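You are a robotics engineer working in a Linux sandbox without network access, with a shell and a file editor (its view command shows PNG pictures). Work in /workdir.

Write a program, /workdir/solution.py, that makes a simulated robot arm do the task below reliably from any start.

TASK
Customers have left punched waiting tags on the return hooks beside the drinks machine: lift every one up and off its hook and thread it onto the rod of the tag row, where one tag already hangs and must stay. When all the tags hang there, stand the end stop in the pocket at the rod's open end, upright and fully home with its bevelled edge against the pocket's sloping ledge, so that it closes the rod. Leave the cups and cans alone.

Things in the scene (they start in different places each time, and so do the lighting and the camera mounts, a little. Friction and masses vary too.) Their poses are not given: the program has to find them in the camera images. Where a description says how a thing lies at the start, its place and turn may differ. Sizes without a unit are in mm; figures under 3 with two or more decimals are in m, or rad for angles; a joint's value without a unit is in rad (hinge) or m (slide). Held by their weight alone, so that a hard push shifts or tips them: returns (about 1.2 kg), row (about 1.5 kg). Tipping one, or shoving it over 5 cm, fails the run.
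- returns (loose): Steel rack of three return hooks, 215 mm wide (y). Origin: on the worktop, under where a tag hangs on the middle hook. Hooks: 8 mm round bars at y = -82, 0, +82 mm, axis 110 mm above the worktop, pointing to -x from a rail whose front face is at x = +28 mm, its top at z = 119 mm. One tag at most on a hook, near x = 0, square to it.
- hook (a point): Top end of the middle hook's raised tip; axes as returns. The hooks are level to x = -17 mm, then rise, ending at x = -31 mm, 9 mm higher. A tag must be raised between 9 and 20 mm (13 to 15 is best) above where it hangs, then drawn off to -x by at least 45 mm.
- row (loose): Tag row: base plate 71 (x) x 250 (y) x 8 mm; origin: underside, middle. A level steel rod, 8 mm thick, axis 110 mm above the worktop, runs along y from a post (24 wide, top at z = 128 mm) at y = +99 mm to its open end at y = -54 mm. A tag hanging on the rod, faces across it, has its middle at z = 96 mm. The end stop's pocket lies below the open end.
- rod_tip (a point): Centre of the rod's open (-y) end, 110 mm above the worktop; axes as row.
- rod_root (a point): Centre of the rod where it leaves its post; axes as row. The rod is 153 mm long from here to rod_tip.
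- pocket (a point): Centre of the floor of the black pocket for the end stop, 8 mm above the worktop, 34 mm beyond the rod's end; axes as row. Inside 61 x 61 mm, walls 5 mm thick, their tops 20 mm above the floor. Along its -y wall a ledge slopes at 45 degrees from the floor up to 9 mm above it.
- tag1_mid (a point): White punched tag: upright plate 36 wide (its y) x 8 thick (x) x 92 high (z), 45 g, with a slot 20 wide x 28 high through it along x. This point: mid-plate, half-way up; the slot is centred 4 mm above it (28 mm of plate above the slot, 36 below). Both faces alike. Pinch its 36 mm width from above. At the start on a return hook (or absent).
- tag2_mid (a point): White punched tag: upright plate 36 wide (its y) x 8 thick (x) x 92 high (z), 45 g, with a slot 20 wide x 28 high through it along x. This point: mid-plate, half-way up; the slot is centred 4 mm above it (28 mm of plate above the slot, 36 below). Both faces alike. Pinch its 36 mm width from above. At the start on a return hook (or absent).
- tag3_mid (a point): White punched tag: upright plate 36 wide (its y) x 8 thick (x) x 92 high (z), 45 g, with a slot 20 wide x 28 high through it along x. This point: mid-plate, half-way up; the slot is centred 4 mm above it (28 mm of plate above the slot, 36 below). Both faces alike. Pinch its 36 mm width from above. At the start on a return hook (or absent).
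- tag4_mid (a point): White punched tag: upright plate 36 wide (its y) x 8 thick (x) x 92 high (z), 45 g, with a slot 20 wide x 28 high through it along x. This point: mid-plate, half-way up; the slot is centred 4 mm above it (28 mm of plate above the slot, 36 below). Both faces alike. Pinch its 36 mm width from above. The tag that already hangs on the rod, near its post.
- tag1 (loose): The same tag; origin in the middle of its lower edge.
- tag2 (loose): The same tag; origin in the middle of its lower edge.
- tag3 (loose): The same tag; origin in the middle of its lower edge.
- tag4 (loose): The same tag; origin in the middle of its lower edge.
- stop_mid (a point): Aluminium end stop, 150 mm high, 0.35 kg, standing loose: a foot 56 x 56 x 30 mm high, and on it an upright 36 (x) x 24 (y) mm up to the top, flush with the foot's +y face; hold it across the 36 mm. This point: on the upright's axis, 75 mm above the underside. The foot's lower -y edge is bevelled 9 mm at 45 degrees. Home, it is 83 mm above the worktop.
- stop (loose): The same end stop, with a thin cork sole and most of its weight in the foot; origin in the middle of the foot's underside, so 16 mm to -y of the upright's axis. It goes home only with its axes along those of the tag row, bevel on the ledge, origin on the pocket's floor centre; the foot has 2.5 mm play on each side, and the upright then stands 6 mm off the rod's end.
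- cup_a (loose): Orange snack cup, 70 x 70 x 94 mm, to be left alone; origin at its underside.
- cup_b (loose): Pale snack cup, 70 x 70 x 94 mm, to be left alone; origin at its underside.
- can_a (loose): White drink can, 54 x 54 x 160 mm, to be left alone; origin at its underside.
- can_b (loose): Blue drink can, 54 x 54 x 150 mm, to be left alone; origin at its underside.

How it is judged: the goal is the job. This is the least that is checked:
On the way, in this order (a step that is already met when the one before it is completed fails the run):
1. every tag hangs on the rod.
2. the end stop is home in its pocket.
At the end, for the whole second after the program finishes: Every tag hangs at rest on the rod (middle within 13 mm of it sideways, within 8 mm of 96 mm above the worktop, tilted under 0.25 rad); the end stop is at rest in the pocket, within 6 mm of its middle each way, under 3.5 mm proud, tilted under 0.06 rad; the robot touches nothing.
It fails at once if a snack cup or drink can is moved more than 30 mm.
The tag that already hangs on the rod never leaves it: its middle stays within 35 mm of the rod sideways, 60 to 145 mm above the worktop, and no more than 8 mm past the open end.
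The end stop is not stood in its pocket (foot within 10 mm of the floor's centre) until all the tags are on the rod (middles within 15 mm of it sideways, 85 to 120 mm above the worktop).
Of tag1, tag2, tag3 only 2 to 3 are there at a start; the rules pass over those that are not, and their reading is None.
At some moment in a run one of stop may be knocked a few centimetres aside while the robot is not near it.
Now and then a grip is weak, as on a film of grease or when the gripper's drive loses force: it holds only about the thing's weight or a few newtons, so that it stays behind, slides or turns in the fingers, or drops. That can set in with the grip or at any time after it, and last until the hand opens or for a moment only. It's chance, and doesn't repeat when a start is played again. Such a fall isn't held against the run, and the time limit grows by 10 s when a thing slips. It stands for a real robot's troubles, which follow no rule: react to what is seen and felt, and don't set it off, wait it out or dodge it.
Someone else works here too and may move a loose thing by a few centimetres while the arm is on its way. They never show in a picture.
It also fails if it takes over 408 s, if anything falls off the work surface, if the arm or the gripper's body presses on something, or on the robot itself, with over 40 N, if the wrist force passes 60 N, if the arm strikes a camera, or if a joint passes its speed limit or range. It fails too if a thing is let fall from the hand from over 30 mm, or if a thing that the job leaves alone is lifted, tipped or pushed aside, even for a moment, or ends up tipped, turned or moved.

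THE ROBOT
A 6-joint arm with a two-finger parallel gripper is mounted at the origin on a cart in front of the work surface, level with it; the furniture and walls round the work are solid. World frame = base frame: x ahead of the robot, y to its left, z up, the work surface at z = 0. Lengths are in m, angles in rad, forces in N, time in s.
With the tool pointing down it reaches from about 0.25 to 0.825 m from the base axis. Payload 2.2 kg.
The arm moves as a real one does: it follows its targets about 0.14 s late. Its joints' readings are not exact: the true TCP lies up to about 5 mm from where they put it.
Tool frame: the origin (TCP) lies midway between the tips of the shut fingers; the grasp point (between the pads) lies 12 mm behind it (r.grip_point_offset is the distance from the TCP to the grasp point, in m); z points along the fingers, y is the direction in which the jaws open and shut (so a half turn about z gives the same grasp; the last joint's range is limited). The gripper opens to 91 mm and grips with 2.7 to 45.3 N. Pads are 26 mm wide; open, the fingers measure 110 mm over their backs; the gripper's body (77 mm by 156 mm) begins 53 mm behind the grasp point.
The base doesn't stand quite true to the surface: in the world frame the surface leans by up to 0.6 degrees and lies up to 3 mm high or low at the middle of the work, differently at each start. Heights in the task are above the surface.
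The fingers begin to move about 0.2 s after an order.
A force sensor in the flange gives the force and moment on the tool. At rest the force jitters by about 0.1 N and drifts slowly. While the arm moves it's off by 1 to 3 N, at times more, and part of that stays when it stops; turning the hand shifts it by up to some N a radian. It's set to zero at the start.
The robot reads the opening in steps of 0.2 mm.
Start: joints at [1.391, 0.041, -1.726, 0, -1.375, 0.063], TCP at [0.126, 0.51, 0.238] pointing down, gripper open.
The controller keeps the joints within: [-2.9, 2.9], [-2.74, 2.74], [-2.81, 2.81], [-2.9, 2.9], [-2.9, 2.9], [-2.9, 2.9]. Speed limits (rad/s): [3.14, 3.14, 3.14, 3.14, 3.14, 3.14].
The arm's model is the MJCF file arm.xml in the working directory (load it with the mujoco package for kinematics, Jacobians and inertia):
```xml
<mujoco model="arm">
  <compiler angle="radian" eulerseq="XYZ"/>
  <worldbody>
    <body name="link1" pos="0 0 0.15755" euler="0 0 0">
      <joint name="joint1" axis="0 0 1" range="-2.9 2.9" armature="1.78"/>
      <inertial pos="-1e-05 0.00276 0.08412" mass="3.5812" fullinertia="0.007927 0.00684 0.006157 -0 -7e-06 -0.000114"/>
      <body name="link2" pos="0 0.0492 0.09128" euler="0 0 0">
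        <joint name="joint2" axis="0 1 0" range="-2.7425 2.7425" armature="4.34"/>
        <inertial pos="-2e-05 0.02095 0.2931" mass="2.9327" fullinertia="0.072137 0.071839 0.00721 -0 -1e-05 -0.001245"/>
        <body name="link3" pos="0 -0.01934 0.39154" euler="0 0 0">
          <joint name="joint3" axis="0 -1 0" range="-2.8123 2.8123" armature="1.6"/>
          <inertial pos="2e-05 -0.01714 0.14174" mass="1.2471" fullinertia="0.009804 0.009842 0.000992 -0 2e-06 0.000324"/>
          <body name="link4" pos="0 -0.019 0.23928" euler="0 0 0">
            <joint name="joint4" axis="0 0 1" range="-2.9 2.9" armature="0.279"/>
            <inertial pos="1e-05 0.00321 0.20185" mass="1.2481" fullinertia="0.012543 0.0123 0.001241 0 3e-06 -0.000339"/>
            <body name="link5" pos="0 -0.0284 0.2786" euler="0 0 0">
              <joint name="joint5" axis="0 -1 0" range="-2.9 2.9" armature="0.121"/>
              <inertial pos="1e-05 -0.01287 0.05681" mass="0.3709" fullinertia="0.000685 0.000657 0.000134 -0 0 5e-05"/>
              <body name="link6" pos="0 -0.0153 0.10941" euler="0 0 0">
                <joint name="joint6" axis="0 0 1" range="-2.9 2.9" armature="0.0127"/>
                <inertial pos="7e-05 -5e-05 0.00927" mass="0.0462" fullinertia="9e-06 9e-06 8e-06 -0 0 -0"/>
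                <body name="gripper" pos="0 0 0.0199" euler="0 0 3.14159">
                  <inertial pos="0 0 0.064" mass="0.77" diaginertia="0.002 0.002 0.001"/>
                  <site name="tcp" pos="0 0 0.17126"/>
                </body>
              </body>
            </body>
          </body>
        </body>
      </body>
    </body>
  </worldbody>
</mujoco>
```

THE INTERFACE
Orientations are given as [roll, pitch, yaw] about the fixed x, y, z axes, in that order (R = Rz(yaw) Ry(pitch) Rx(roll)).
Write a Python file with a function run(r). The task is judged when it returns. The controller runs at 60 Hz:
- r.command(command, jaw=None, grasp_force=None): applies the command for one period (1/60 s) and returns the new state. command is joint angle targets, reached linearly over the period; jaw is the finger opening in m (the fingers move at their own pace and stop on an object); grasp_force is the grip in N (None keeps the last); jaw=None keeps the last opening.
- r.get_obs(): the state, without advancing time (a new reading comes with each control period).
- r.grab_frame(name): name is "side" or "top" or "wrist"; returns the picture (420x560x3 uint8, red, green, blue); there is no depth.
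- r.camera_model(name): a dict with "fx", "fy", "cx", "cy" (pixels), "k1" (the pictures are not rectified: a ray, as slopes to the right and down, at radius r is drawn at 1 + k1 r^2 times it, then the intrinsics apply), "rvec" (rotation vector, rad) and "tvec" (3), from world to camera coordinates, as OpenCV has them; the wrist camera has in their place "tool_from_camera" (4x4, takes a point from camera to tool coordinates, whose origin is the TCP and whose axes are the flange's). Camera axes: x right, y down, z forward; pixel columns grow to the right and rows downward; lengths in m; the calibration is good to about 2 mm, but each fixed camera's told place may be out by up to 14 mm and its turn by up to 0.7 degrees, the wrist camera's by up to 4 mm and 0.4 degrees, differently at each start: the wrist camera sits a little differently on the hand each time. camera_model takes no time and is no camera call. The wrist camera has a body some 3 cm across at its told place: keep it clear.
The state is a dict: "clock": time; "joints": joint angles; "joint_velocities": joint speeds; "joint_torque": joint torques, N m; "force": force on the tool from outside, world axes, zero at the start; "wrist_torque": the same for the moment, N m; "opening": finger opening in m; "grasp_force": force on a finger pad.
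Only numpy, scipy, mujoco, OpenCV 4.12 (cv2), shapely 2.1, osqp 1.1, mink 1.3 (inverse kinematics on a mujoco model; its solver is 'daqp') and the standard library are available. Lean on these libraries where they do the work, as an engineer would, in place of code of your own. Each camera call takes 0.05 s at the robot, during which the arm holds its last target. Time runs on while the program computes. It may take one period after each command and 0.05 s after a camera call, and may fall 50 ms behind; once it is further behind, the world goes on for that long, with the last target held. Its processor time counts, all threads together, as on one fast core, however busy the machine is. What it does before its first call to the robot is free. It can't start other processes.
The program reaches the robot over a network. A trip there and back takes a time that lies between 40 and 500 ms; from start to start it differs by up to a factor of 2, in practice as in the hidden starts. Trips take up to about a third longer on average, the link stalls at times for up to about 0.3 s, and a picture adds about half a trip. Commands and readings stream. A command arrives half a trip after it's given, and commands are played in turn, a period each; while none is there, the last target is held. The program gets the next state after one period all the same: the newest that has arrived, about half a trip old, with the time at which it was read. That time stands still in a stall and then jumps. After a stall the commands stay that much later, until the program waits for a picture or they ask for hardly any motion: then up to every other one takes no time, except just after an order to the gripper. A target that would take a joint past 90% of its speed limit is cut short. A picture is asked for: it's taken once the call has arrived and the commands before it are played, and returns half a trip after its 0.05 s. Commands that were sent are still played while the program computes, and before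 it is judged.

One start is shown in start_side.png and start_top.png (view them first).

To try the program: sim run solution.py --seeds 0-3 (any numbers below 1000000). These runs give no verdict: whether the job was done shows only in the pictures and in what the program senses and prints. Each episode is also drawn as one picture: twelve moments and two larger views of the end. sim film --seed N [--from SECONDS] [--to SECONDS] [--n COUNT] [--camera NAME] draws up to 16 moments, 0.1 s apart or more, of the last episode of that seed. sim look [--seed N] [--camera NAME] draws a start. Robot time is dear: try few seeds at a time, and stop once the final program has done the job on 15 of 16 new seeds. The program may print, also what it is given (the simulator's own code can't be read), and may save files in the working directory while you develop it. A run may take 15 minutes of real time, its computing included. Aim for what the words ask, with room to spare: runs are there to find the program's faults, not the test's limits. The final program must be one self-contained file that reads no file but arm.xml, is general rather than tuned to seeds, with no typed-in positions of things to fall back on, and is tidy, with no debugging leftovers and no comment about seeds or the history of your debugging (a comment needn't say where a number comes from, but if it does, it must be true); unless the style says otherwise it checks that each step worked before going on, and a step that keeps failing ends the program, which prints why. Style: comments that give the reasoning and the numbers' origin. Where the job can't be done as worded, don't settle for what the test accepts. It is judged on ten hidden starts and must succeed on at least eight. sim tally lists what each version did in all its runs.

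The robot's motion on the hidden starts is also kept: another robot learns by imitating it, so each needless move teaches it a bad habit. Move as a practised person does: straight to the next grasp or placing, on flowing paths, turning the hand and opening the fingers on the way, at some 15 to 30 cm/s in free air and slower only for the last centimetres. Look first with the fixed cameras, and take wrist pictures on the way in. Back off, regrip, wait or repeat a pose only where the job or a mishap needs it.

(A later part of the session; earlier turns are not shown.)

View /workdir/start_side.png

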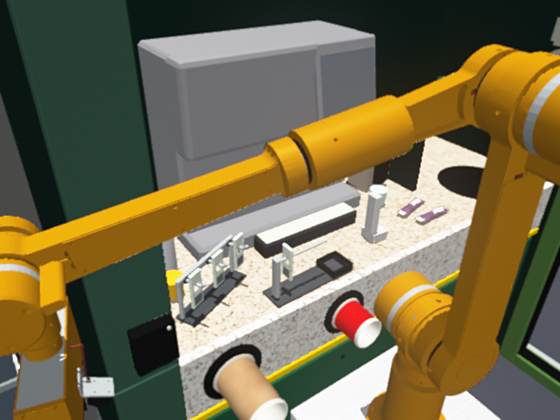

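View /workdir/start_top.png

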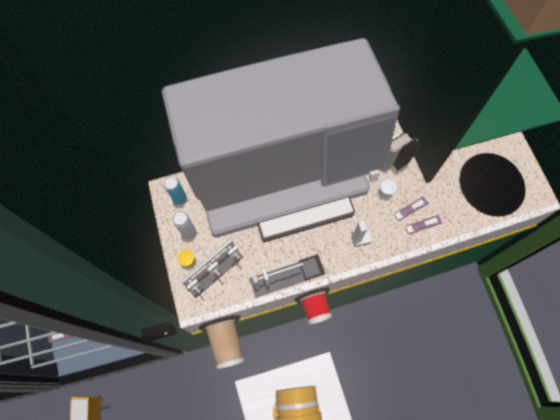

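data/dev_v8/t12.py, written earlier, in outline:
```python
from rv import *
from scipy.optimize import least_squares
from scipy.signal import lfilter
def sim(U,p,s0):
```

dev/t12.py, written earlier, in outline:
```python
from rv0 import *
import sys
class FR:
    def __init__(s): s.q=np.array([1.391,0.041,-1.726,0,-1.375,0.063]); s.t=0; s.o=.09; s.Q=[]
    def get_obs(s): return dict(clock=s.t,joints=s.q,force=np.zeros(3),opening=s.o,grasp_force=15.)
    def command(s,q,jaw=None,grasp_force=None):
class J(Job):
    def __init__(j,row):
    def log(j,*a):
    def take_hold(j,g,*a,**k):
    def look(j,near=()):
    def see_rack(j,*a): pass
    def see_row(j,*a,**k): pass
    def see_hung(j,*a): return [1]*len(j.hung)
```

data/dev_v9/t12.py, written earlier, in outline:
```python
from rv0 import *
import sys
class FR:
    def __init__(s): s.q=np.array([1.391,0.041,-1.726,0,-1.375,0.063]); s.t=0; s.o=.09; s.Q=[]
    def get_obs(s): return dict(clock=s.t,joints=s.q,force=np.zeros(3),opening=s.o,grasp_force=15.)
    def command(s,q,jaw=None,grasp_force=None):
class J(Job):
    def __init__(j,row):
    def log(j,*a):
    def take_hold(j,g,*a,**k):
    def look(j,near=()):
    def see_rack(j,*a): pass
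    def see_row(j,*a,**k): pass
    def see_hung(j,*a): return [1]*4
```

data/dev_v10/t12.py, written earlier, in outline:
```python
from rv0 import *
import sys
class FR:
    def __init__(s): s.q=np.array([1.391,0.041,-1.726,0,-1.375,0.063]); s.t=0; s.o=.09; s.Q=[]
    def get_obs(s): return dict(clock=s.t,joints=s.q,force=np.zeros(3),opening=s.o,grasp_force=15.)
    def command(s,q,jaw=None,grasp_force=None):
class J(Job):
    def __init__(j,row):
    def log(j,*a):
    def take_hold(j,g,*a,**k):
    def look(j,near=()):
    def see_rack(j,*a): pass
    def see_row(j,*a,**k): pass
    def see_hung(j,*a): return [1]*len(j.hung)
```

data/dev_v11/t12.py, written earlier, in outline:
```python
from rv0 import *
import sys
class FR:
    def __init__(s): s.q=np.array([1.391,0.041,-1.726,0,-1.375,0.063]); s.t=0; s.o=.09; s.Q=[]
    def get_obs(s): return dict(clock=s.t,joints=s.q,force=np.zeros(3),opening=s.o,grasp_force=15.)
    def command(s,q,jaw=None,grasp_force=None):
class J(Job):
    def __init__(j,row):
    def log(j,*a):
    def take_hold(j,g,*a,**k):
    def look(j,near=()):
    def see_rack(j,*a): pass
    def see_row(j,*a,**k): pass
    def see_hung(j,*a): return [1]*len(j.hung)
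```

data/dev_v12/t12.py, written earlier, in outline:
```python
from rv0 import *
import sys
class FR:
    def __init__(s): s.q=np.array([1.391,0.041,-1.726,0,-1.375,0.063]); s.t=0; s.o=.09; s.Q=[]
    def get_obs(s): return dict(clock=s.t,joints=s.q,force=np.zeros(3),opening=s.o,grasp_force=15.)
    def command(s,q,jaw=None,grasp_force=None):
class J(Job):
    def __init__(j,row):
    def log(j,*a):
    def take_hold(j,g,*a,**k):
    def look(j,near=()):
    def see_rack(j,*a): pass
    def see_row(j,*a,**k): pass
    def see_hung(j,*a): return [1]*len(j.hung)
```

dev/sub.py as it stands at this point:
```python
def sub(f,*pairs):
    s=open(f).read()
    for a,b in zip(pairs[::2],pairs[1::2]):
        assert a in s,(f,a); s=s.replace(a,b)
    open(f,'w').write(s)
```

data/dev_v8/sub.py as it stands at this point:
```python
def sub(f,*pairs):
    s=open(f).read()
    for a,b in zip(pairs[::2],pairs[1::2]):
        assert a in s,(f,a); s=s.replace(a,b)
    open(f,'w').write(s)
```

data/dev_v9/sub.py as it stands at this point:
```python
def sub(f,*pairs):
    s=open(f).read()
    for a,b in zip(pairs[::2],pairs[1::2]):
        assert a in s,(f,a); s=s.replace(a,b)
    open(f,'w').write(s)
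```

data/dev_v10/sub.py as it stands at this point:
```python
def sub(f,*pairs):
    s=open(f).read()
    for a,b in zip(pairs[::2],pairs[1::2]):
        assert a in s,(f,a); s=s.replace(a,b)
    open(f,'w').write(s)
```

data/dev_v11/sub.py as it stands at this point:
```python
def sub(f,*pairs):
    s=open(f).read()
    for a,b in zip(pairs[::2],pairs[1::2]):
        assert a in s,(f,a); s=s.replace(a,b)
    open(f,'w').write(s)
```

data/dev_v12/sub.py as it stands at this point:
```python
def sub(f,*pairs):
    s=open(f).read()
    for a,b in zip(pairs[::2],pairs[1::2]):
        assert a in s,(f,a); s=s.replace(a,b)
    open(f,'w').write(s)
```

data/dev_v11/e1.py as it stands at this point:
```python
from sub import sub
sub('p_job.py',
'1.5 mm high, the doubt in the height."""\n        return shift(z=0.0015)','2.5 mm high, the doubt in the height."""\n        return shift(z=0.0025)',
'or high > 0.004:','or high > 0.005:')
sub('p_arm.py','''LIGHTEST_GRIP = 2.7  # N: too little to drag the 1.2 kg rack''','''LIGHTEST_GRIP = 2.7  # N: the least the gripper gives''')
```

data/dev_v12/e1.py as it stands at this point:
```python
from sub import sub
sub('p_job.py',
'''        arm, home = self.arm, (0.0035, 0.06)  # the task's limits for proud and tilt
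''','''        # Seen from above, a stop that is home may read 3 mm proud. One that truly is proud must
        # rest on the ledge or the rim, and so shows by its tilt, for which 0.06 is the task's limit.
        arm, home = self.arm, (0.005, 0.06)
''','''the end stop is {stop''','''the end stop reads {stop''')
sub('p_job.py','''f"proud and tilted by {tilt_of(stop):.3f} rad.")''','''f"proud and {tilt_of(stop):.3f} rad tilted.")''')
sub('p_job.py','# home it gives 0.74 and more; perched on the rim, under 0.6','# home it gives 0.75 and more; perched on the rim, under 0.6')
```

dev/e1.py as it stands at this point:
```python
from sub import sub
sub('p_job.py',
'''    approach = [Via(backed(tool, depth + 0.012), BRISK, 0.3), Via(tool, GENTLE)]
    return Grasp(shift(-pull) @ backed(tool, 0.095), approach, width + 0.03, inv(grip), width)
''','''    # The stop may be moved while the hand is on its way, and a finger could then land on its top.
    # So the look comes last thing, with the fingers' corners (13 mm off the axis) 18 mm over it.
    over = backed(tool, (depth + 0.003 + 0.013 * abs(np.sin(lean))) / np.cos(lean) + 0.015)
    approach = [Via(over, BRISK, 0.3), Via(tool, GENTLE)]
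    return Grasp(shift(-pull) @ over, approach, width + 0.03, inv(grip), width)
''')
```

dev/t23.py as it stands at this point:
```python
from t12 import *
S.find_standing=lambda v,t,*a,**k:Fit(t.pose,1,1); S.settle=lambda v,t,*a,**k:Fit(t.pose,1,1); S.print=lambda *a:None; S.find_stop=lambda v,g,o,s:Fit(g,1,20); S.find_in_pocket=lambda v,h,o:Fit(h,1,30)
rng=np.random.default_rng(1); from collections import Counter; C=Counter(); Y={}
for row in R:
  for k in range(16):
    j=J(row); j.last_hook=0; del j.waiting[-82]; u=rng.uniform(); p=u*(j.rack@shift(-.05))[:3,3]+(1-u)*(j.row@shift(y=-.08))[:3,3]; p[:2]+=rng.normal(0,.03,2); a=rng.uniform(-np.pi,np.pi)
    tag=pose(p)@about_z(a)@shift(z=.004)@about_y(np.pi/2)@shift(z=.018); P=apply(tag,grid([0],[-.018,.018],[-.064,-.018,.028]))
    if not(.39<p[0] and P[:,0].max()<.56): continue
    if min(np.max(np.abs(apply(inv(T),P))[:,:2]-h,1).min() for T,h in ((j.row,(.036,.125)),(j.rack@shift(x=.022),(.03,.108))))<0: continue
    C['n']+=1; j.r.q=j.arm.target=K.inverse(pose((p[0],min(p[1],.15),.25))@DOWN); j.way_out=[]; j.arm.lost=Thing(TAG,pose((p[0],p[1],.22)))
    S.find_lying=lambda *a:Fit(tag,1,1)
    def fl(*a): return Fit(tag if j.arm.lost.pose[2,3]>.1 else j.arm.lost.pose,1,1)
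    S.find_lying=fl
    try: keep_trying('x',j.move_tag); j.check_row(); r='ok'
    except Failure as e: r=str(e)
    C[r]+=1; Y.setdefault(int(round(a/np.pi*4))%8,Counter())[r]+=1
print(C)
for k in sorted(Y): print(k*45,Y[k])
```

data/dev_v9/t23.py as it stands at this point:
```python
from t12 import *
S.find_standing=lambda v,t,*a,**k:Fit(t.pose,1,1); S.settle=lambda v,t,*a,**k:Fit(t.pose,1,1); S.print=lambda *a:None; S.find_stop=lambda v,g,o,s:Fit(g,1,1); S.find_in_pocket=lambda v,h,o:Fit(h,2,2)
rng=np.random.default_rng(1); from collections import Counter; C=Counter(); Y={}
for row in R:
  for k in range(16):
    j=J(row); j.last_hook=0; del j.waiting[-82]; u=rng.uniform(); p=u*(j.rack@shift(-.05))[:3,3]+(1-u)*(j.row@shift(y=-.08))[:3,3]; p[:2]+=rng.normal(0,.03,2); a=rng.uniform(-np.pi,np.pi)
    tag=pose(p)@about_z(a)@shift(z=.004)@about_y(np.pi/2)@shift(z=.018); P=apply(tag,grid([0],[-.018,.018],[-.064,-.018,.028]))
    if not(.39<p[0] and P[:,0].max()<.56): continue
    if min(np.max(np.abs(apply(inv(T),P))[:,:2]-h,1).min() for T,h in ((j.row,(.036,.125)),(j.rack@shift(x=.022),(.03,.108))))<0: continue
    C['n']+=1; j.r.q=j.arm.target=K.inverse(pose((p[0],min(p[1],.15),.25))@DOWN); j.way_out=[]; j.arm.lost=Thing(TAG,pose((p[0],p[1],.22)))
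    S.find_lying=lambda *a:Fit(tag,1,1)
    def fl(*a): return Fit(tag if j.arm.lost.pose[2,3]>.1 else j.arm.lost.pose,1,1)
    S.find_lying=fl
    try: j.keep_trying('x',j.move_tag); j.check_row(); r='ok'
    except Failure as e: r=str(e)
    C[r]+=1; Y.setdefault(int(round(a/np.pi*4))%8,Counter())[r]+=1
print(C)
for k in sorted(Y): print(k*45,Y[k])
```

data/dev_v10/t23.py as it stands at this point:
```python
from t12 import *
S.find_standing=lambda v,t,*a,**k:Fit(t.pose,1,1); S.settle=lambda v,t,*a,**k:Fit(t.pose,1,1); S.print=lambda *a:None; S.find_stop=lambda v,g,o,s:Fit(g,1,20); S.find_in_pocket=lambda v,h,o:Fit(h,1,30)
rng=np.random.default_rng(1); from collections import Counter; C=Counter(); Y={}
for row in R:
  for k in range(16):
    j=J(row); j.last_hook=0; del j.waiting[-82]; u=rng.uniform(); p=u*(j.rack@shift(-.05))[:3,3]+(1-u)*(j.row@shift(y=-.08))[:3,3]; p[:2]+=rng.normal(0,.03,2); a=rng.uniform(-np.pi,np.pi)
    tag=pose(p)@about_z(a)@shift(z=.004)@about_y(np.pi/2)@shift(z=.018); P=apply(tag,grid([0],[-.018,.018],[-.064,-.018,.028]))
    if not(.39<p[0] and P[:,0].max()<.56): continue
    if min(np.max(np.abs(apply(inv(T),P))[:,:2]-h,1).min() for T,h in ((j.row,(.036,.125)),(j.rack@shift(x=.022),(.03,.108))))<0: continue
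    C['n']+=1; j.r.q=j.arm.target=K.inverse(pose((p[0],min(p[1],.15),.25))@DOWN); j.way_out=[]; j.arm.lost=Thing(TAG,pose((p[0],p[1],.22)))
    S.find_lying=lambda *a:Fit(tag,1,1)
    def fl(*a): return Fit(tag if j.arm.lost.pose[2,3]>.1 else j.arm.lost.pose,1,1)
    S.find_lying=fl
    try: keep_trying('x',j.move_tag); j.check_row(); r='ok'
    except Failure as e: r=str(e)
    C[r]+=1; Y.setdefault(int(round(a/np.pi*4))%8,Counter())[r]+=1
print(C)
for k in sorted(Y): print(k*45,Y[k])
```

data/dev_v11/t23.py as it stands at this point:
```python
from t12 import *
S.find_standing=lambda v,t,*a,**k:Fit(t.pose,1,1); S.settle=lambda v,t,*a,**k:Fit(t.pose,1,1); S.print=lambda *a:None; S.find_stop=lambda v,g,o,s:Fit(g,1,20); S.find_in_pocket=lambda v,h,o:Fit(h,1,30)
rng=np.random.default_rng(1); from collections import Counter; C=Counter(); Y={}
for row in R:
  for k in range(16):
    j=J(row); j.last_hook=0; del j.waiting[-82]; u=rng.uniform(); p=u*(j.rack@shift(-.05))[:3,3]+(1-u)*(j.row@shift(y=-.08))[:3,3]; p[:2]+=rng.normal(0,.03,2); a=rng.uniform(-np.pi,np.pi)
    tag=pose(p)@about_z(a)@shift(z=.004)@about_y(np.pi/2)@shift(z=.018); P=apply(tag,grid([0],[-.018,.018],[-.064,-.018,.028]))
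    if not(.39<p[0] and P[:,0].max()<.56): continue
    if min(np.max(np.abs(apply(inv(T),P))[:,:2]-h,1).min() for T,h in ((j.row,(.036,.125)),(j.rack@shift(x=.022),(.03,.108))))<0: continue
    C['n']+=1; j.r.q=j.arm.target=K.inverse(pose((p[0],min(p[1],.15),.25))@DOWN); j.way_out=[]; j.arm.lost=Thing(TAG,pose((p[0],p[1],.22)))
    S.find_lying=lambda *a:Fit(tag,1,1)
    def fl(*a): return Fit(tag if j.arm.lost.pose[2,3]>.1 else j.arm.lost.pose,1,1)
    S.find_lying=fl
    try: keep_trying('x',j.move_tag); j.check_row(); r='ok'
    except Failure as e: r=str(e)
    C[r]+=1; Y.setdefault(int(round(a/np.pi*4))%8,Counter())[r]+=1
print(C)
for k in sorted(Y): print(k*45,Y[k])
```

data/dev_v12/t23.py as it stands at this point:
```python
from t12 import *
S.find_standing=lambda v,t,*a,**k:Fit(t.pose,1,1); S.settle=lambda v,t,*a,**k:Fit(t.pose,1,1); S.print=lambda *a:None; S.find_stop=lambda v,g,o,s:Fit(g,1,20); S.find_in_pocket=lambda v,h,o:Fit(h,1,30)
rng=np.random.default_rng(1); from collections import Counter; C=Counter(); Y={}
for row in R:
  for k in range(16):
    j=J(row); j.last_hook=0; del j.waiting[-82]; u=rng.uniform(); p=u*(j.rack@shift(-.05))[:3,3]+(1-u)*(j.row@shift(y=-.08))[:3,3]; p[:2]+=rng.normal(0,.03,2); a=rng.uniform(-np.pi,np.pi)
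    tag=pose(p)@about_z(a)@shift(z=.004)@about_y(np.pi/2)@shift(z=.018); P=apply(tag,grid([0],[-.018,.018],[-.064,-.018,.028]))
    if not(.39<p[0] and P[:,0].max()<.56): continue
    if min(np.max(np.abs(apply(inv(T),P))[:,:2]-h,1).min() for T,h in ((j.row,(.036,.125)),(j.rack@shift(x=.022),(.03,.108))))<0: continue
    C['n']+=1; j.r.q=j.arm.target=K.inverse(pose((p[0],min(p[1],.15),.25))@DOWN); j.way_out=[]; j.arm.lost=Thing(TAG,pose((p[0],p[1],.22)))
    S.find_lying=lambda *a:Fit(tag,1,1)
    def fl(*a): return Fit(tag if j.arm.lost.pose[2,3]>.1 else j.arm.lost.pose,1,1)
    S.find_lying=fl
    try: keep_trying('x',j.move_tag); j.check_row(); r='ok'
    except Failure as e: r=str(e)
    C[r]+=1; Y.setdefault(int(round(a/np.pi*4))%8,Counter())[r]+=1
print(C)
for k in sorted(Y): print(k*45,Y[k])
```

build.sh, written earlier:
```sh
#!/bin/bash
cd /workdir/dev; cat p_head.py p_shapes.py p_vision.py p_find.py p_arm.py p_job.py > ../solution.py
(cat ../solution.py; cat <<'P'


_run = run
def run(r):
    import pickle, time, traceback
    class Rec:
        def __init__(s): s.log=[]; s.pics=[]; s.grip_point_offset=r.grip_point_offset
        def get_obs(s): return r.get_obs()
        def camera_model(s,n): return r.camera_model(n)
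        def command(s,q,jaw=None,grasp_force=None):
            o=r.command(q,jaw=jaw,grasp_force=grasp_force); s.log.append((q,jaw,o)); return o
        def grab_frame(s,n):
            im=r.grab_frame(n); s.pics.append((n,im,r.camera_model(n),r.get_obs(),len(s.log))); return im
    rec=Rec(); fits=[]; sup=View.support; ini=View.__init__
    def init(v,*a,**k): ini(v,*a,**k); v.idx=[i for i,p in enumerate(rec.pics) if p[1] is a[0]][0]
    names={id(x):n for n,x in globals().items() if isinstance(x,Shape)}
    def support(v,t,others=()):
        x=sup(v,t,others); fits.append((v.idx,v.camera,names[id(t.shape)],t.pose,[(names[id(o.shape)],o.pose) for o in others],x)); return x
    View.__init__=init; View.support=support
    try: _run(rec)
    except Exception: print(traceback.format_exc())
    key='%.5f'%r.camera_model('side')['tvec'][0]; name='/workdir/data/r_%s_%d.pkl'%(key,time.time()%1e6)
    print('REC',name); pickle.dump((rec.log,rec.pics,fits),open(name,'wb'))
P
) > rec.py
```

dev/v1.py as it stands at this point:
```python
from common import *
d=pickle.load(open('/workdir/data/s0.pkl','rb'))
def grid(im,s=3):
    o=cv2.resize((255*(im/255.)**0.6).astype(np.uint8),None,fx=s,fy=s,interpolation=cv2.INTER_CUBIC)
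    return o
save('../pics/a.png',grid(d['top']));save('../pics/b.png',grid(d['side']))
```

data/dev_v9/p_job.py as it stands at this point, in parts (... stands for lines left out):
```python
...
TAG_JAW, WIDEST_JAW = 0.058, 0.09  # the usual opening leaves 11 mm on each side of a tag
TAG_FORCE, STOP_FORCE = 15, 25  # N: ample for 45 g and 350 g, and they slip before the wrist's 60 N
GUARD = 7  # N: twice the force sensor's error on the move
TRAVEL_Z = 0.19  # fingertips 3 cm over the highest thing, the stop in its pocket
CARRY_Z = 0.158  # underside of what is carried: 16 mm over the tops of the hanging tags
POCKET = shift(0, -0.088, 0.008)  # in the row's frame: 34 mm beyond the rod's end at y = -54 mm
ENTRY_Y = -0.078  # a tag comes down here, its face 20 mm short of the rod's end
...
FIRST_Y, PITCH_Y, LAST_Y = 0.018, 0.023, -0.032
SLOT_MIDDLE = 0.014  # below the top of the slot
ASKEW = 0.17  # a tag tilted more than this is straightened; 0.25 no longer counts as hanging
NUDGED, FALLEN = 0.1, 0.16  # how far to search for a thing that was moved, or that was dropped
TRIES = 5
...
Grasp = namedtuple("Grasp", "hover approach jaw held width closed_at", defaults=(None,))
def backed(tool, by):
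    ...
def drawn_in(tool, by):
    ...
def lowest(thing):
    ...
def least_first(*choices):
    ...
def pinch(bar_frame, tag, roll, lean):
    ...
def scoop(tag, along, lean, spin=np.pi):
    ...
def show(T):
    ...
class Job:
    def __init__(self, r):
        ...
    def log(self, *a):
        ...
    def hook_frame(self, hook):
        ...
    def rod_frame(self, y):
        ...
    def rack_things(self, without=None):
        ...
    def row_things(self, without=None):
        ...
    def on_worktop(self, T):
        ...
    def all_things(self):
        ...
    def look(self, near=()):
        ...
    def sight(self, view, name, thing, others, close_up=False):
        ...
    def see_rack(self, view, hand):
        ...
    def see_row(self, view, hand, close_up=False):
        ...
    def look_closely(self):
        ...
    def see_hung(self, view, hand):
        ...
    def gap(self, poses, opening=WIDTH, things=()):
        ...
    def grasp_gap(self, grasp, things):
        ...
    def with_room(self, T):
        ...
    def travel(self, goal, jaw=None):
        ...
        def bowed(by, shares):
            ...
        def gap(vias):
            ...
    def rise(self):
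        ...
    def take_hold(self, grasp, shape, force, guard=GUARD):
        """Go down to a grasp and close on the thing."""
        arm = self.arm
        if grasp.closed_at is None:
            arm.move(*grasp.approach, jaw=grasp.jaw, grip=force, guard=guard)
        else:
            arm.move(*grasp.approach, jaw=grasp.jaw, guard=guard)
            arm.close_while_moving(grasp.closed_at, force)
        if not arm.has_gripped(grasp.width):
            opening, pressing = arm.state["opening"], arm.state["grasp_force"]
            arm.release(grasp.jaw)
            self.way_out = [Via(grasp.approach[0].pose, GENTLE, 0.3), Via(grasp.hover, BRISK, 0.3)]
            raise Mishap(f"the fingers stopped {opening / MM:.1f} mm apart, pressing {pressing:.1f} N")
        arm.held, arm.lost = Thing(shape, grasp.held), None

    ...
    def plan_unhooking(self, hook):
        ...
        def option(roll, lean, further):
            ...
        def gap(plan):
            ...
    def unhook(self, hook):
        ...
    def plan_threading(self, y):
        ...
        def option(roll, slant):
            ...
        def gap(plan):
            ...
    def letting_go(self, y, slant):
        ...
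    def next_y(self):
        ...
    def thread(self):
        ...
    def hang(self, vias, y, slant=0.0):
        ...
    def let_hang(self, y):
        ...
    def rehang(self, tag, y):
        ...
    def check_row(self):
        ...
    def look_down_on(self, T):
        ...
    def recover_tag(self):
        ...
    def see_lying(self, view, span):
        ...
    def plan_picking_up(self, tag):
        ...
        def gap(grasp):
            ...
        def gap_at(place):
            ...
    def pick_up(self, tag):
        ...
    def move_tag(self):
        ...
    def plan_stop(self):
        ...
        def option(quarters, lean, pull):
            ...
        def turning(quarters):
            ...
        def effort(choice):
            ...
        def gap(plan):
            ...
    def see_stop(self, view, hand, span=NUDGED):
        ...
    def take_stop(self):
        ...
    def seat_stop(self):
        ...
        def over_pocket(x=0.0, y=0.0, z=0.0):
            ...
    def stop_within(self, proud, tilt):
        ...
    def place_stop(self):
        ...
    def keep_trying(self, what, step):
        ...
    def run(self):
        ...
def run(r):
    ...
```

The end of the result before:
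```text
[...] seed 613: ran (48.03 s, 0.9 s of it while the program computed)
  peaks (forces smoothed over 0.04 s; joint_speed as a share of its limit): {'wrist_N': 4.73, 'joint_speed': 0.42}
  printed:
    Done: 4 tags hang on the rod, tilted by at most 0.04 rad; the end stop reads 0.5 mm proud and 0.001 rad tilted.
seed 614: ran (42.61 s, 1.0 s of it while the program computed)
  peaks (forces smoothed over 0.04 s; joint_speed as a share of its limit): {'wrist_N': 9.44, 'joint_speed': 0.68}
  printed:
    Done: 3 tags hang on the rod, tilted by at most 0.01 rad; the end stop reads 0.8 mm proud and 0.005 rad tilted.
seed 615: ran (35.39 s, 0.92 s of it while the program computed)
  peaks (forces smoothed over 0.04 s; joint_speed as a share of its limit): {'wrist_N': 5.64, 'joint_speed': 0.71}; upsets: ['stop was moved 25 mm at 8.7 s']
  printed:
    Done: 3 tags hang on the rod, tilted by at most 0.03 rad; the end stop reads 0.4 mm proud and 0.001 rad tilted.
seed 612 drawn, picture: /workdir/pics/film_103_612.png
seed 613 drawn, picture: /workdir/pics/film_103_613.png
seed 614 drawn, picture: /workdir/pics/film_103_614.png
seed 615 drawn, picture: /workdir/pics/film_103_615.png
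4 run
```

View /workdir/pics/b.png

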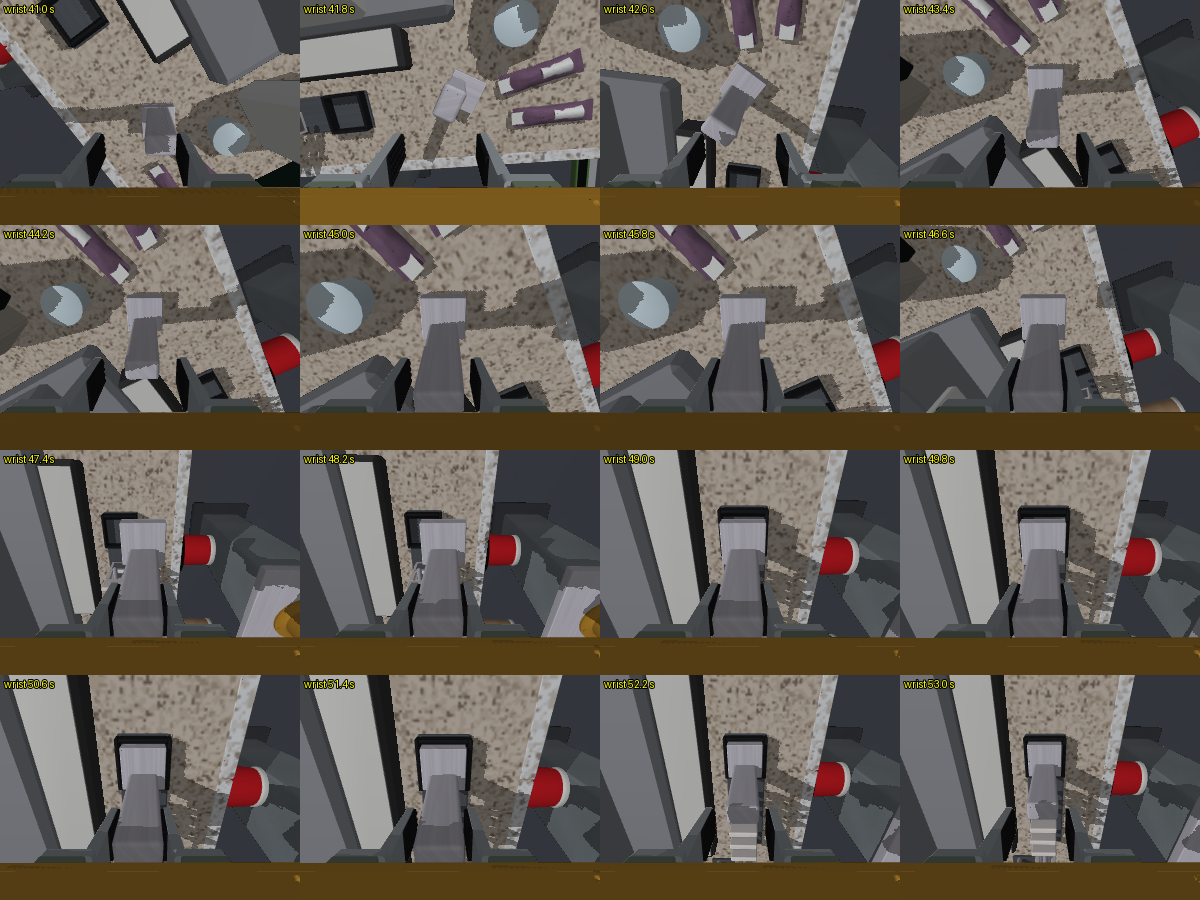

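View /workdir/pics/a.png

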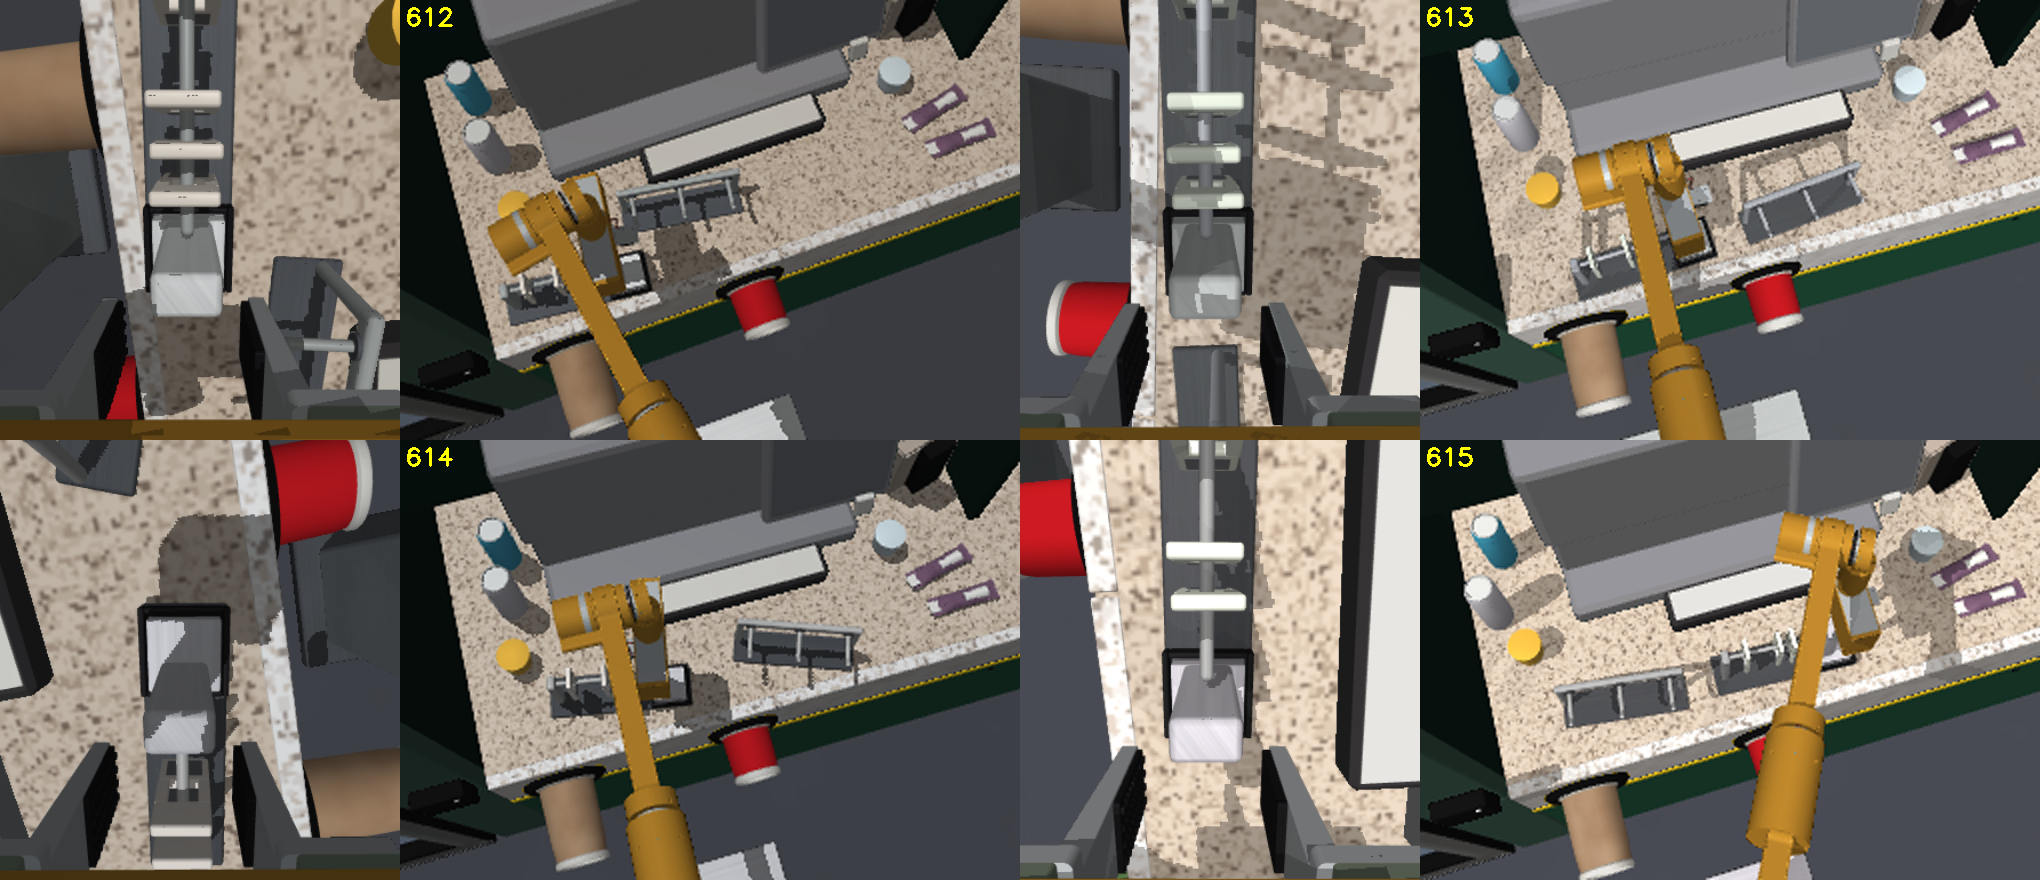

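```bash
cd /workdir && sim film --seed 609 --from 37 --to 41.5 --n 16 --camera wrist; cp $(ls -t pics/part_*_609.png | head -1) pics/b.png; sim film --seed 609 --from 37 --to 41.5 --n 16 --camera top; python - <<'E'
import cv2,numpy as np,glob,os
f=max(glob.glob('pics/part_*_609.png'),key=os.path.getmtime); im=cv2.imread(f)
t=[cv2.resize(im[225*(k//4)+55:225*(k//4)+150,300*(k%4)+140:300*(k%4)+260],(480,380),interpolation=cv2.INTER_CUBIC) for k in range(16)]
for k,o in enumerate(t): cv2.putText(o,'%.1f'%(37+.3*k),(3,15),0,.5,(0,255,255))
cv2.imwrite('pics/a.png',np.vstack([np.hstack(t[i:i+4]) for i in (0,4,8,12)]))
E
```

View /workdir/pics/b.png

View /workdir/pics/a.png

```text
picture: /workdir/pics/part_18_609.png
picture: /workdir/pics/part_19_609.png
```

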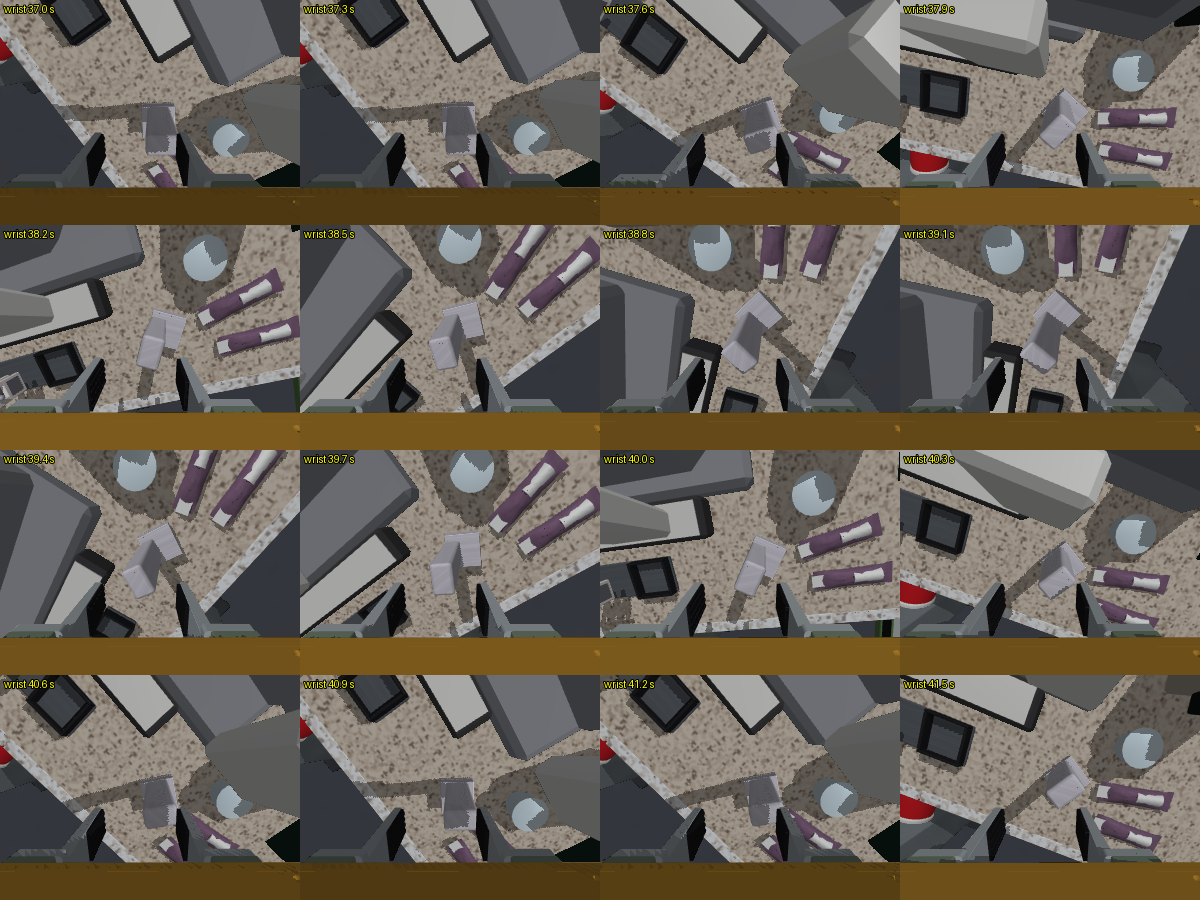

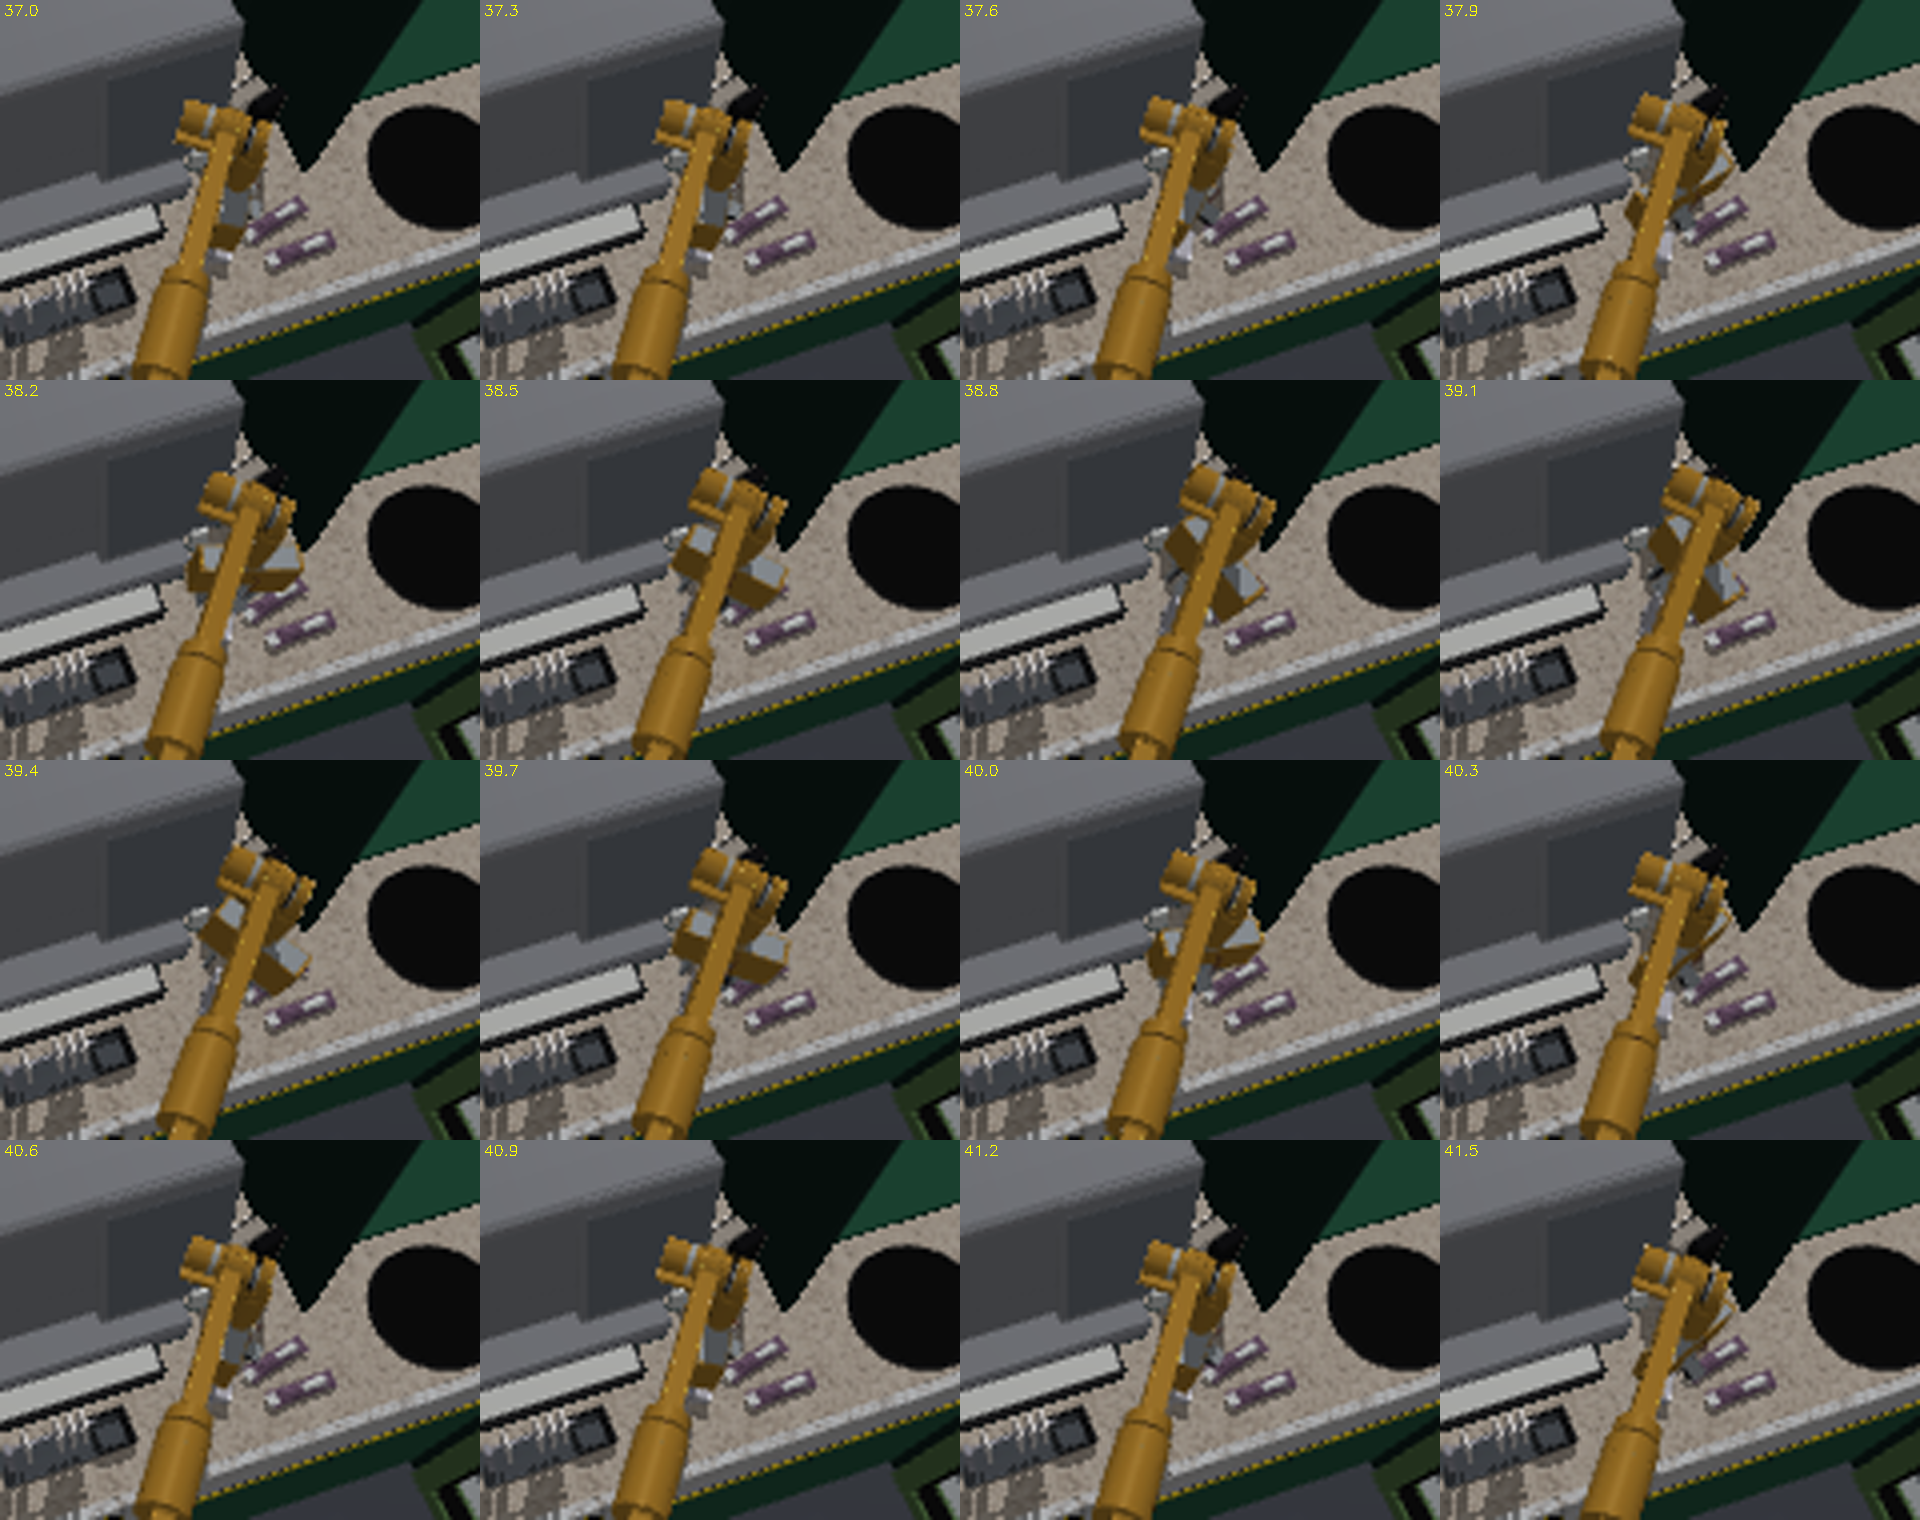

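```bash
cd /workdir/dev && cp -r /workdir/dev /workdir/data/dev_v13 && cat > t53.py <<'E'
from t12 import *
from collections import Counter
# the knock is only revealed by the look; the gap is taken over what is actually executed
S.settle=lambda v,t,*a,**k:Fit(t.pose,1,1); S.print=lambda *a:None; S.find_in_pocket=lambda v,h,o:Fit(h,1,30)
rng=np.random.default_rng(1); C=Counter(); TT=[]
for row in R:
  for k in range(14):
    j=J(row); a=rng.uniform(0,6.28); d=rng.uniform(.015,.07); true=shift(d*np.cos(a),d*np.sin(a))@j.stop@about_z(rng.normal()*.25)
    if not .39<true[0,3]<.565: continue
    if min(np.max(np.abs(apply(inv(T),true[:3,3]))[:2]-(.075,.16)) for T in (j.row,j.rack@shift(x=.02)))<0: continue
    S.find_stop=lambda v,g,o,s:Fit(true,1,20)
    j.waiting={}; j.hung=[hanging(inv(j.row)@j.rod_frame(y)) for y in (.072,.018,-.005,-.028)]; C['n']+=1
    j.r.q=j.arm.target=K.inverse(j.rod_frame(-.03)@shift(z=.08)@DOWN); j.way_out=[]; th=j.all_things()[:-1]+[Thing(STOP,true)]
    n=None
    try: j.take_stop(); n=len(j.r.Q)-12; j.seat_stop(); C['ok']+=1; TT.append(j.r.t)
    except Failure as e: j.out.append('FAIL %s'%e)
    g=min([1]+[K.clearance([K.forward(q)],o,(),q) for q,o in j.r.Q[::3]])
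    g2=min([1]+[K.clearance([K.forward(q)],o,th,q) for q,o in j.r.Q[30:n:3]])
    yaw=np.array([to_coordinates(K.forward(q))[3] for q,o in j.r.Q[::6]]) if j.r.Q else [0,0]; C['turn>6']+=np.abs(np.diff(yaw)).sum()>6
    C['hit']+=g<0; C['hit things']+=g2<.002
    if g<.003 or g2<.003 or any(o[0] in 'F' for o in j.out): print(int(row[0]),np.round(true[:2,3],3).tolist(),'gap %.0f %.0f'%(g*1000,g2*1000),j.out)
print(C,np.mean(TT))
E
python t53.py | tail -40
```

```text
100 [0.52, -0.471] gap -1 -1 ['stop lean 0.20']
100 [0.501, -0.448] gap -6 -6 []
109 [0.541, -0.375] gap 1 1 []
109 [0.557, -0.412] gap 3 3 ['stop lean 0.60', 'NARROW']
109 [0.558, -0.383] gap 8 8 ['FAIL no room to pick up the end stop']
110 [0.532, -0.374] gap -6 -6 ['stop lean 0.20', 'NARROW']
110 [0.539, -0.369] gap -1 -1 ['stop lean 0.20', 'NARROW']
110 [0.534, -0.361] gap -5 -5 ['stop lean 0.20', 'NARROW']
110 [0.526, -0.408] gap -1 -1 ['stop lean 0.20', 'NARROW']
111 [0.495, -0.511] gap 2 2 ['stop lean 0.20']
115 [0.499, -0.453] gap -8 -8 []
118 [0.532, -0.45] gap -3 -3 ['stop lean 0.60']
121 [0.488, -0.441] gap 1 1 []
130 [0.5, -0.391] gap -1 -1 []
134 [0.514, -0.359] gap 3 3 ['NARROW']
135 [0.553, -0.464] gap -15 -15 ['stop lean 0.40']
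135 [0.55, -0.478] gap -30 -30 ['stop lean 0.40']
135 [0.541, -0.428] gap -4 -4 ['stop lean 0.60']
141 [0.553, -0.395] gap 8 8 ['FAIL no room to pick up the end stop']
142 [0.536, -0.428] gap -3 -3 ['stop lean 0.20', 'NARROW']
142 [0.526, -0.457] gap 0 0 ['stop lean 0.60']
Counter({'n': 601, 'ok': 599, 'turn>6': np.int64(43), 'hit things': np.int64(17), 'hit': np.int64(13)}) 9.71355036171403
```

```bash
cd /workdir/dev && cat > e1.py <<'E'
from sub import sub
sub('p_job.py',
'''        """Go down to a grasp and close on the thing."""
        arm = self.arm
''','''        """Go down to a grasp and close on the thing.

        The look may have changed the grasp so much that the straight way to it brushes the
        furniture, or that the hand's turn alone would trip the guard. Then it travels there first.
        """
        arm, first = self.arm, grasp.approach[0]
        room = self.gap([arm.tool, first.pose], grasp.jaw)
        if (angle_between(arm.tool, first.pose) > 0.8
                or self.gap(blended_path(arm.tool, [first], 20), grasp.jaw) < room - MM):
            self.log("  replanned")  # DEV
            self.travel(grasp.hover, grasp.jaw)
''')
E
python e1.py; cd ..; dev/build.sh; cd dev; python t53.py | tail -40; python t12.py | grep -c FAIL; python t23.py | tail -2
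```

```text
109 [0.557, -0.412] gap 3 3 ['stop lean 0.60', 'NARROW']
109 [0.558, -0.383] gap 8 8 ['FAIL no room to pick up the end stop']
141 [0.553, -0.395] gap 8 8 ['FAIL no room to pick up the end stop']
Counter({'n': 601, 'ok': 599, 'turn>6': np.int64(43), 'hit': np.int64(0), 'hit things': np.int64(0)}) 9.782693377852043
0
270 Counter({'ok': 16, 'no room to pick up the dropped tag': 4, 'no room to thread a tag': 1})
315 Counter({'ok': 11, 'no room to pick up the dropped tag': 3, 'no room to lay the dropped tag down again': 2})
```

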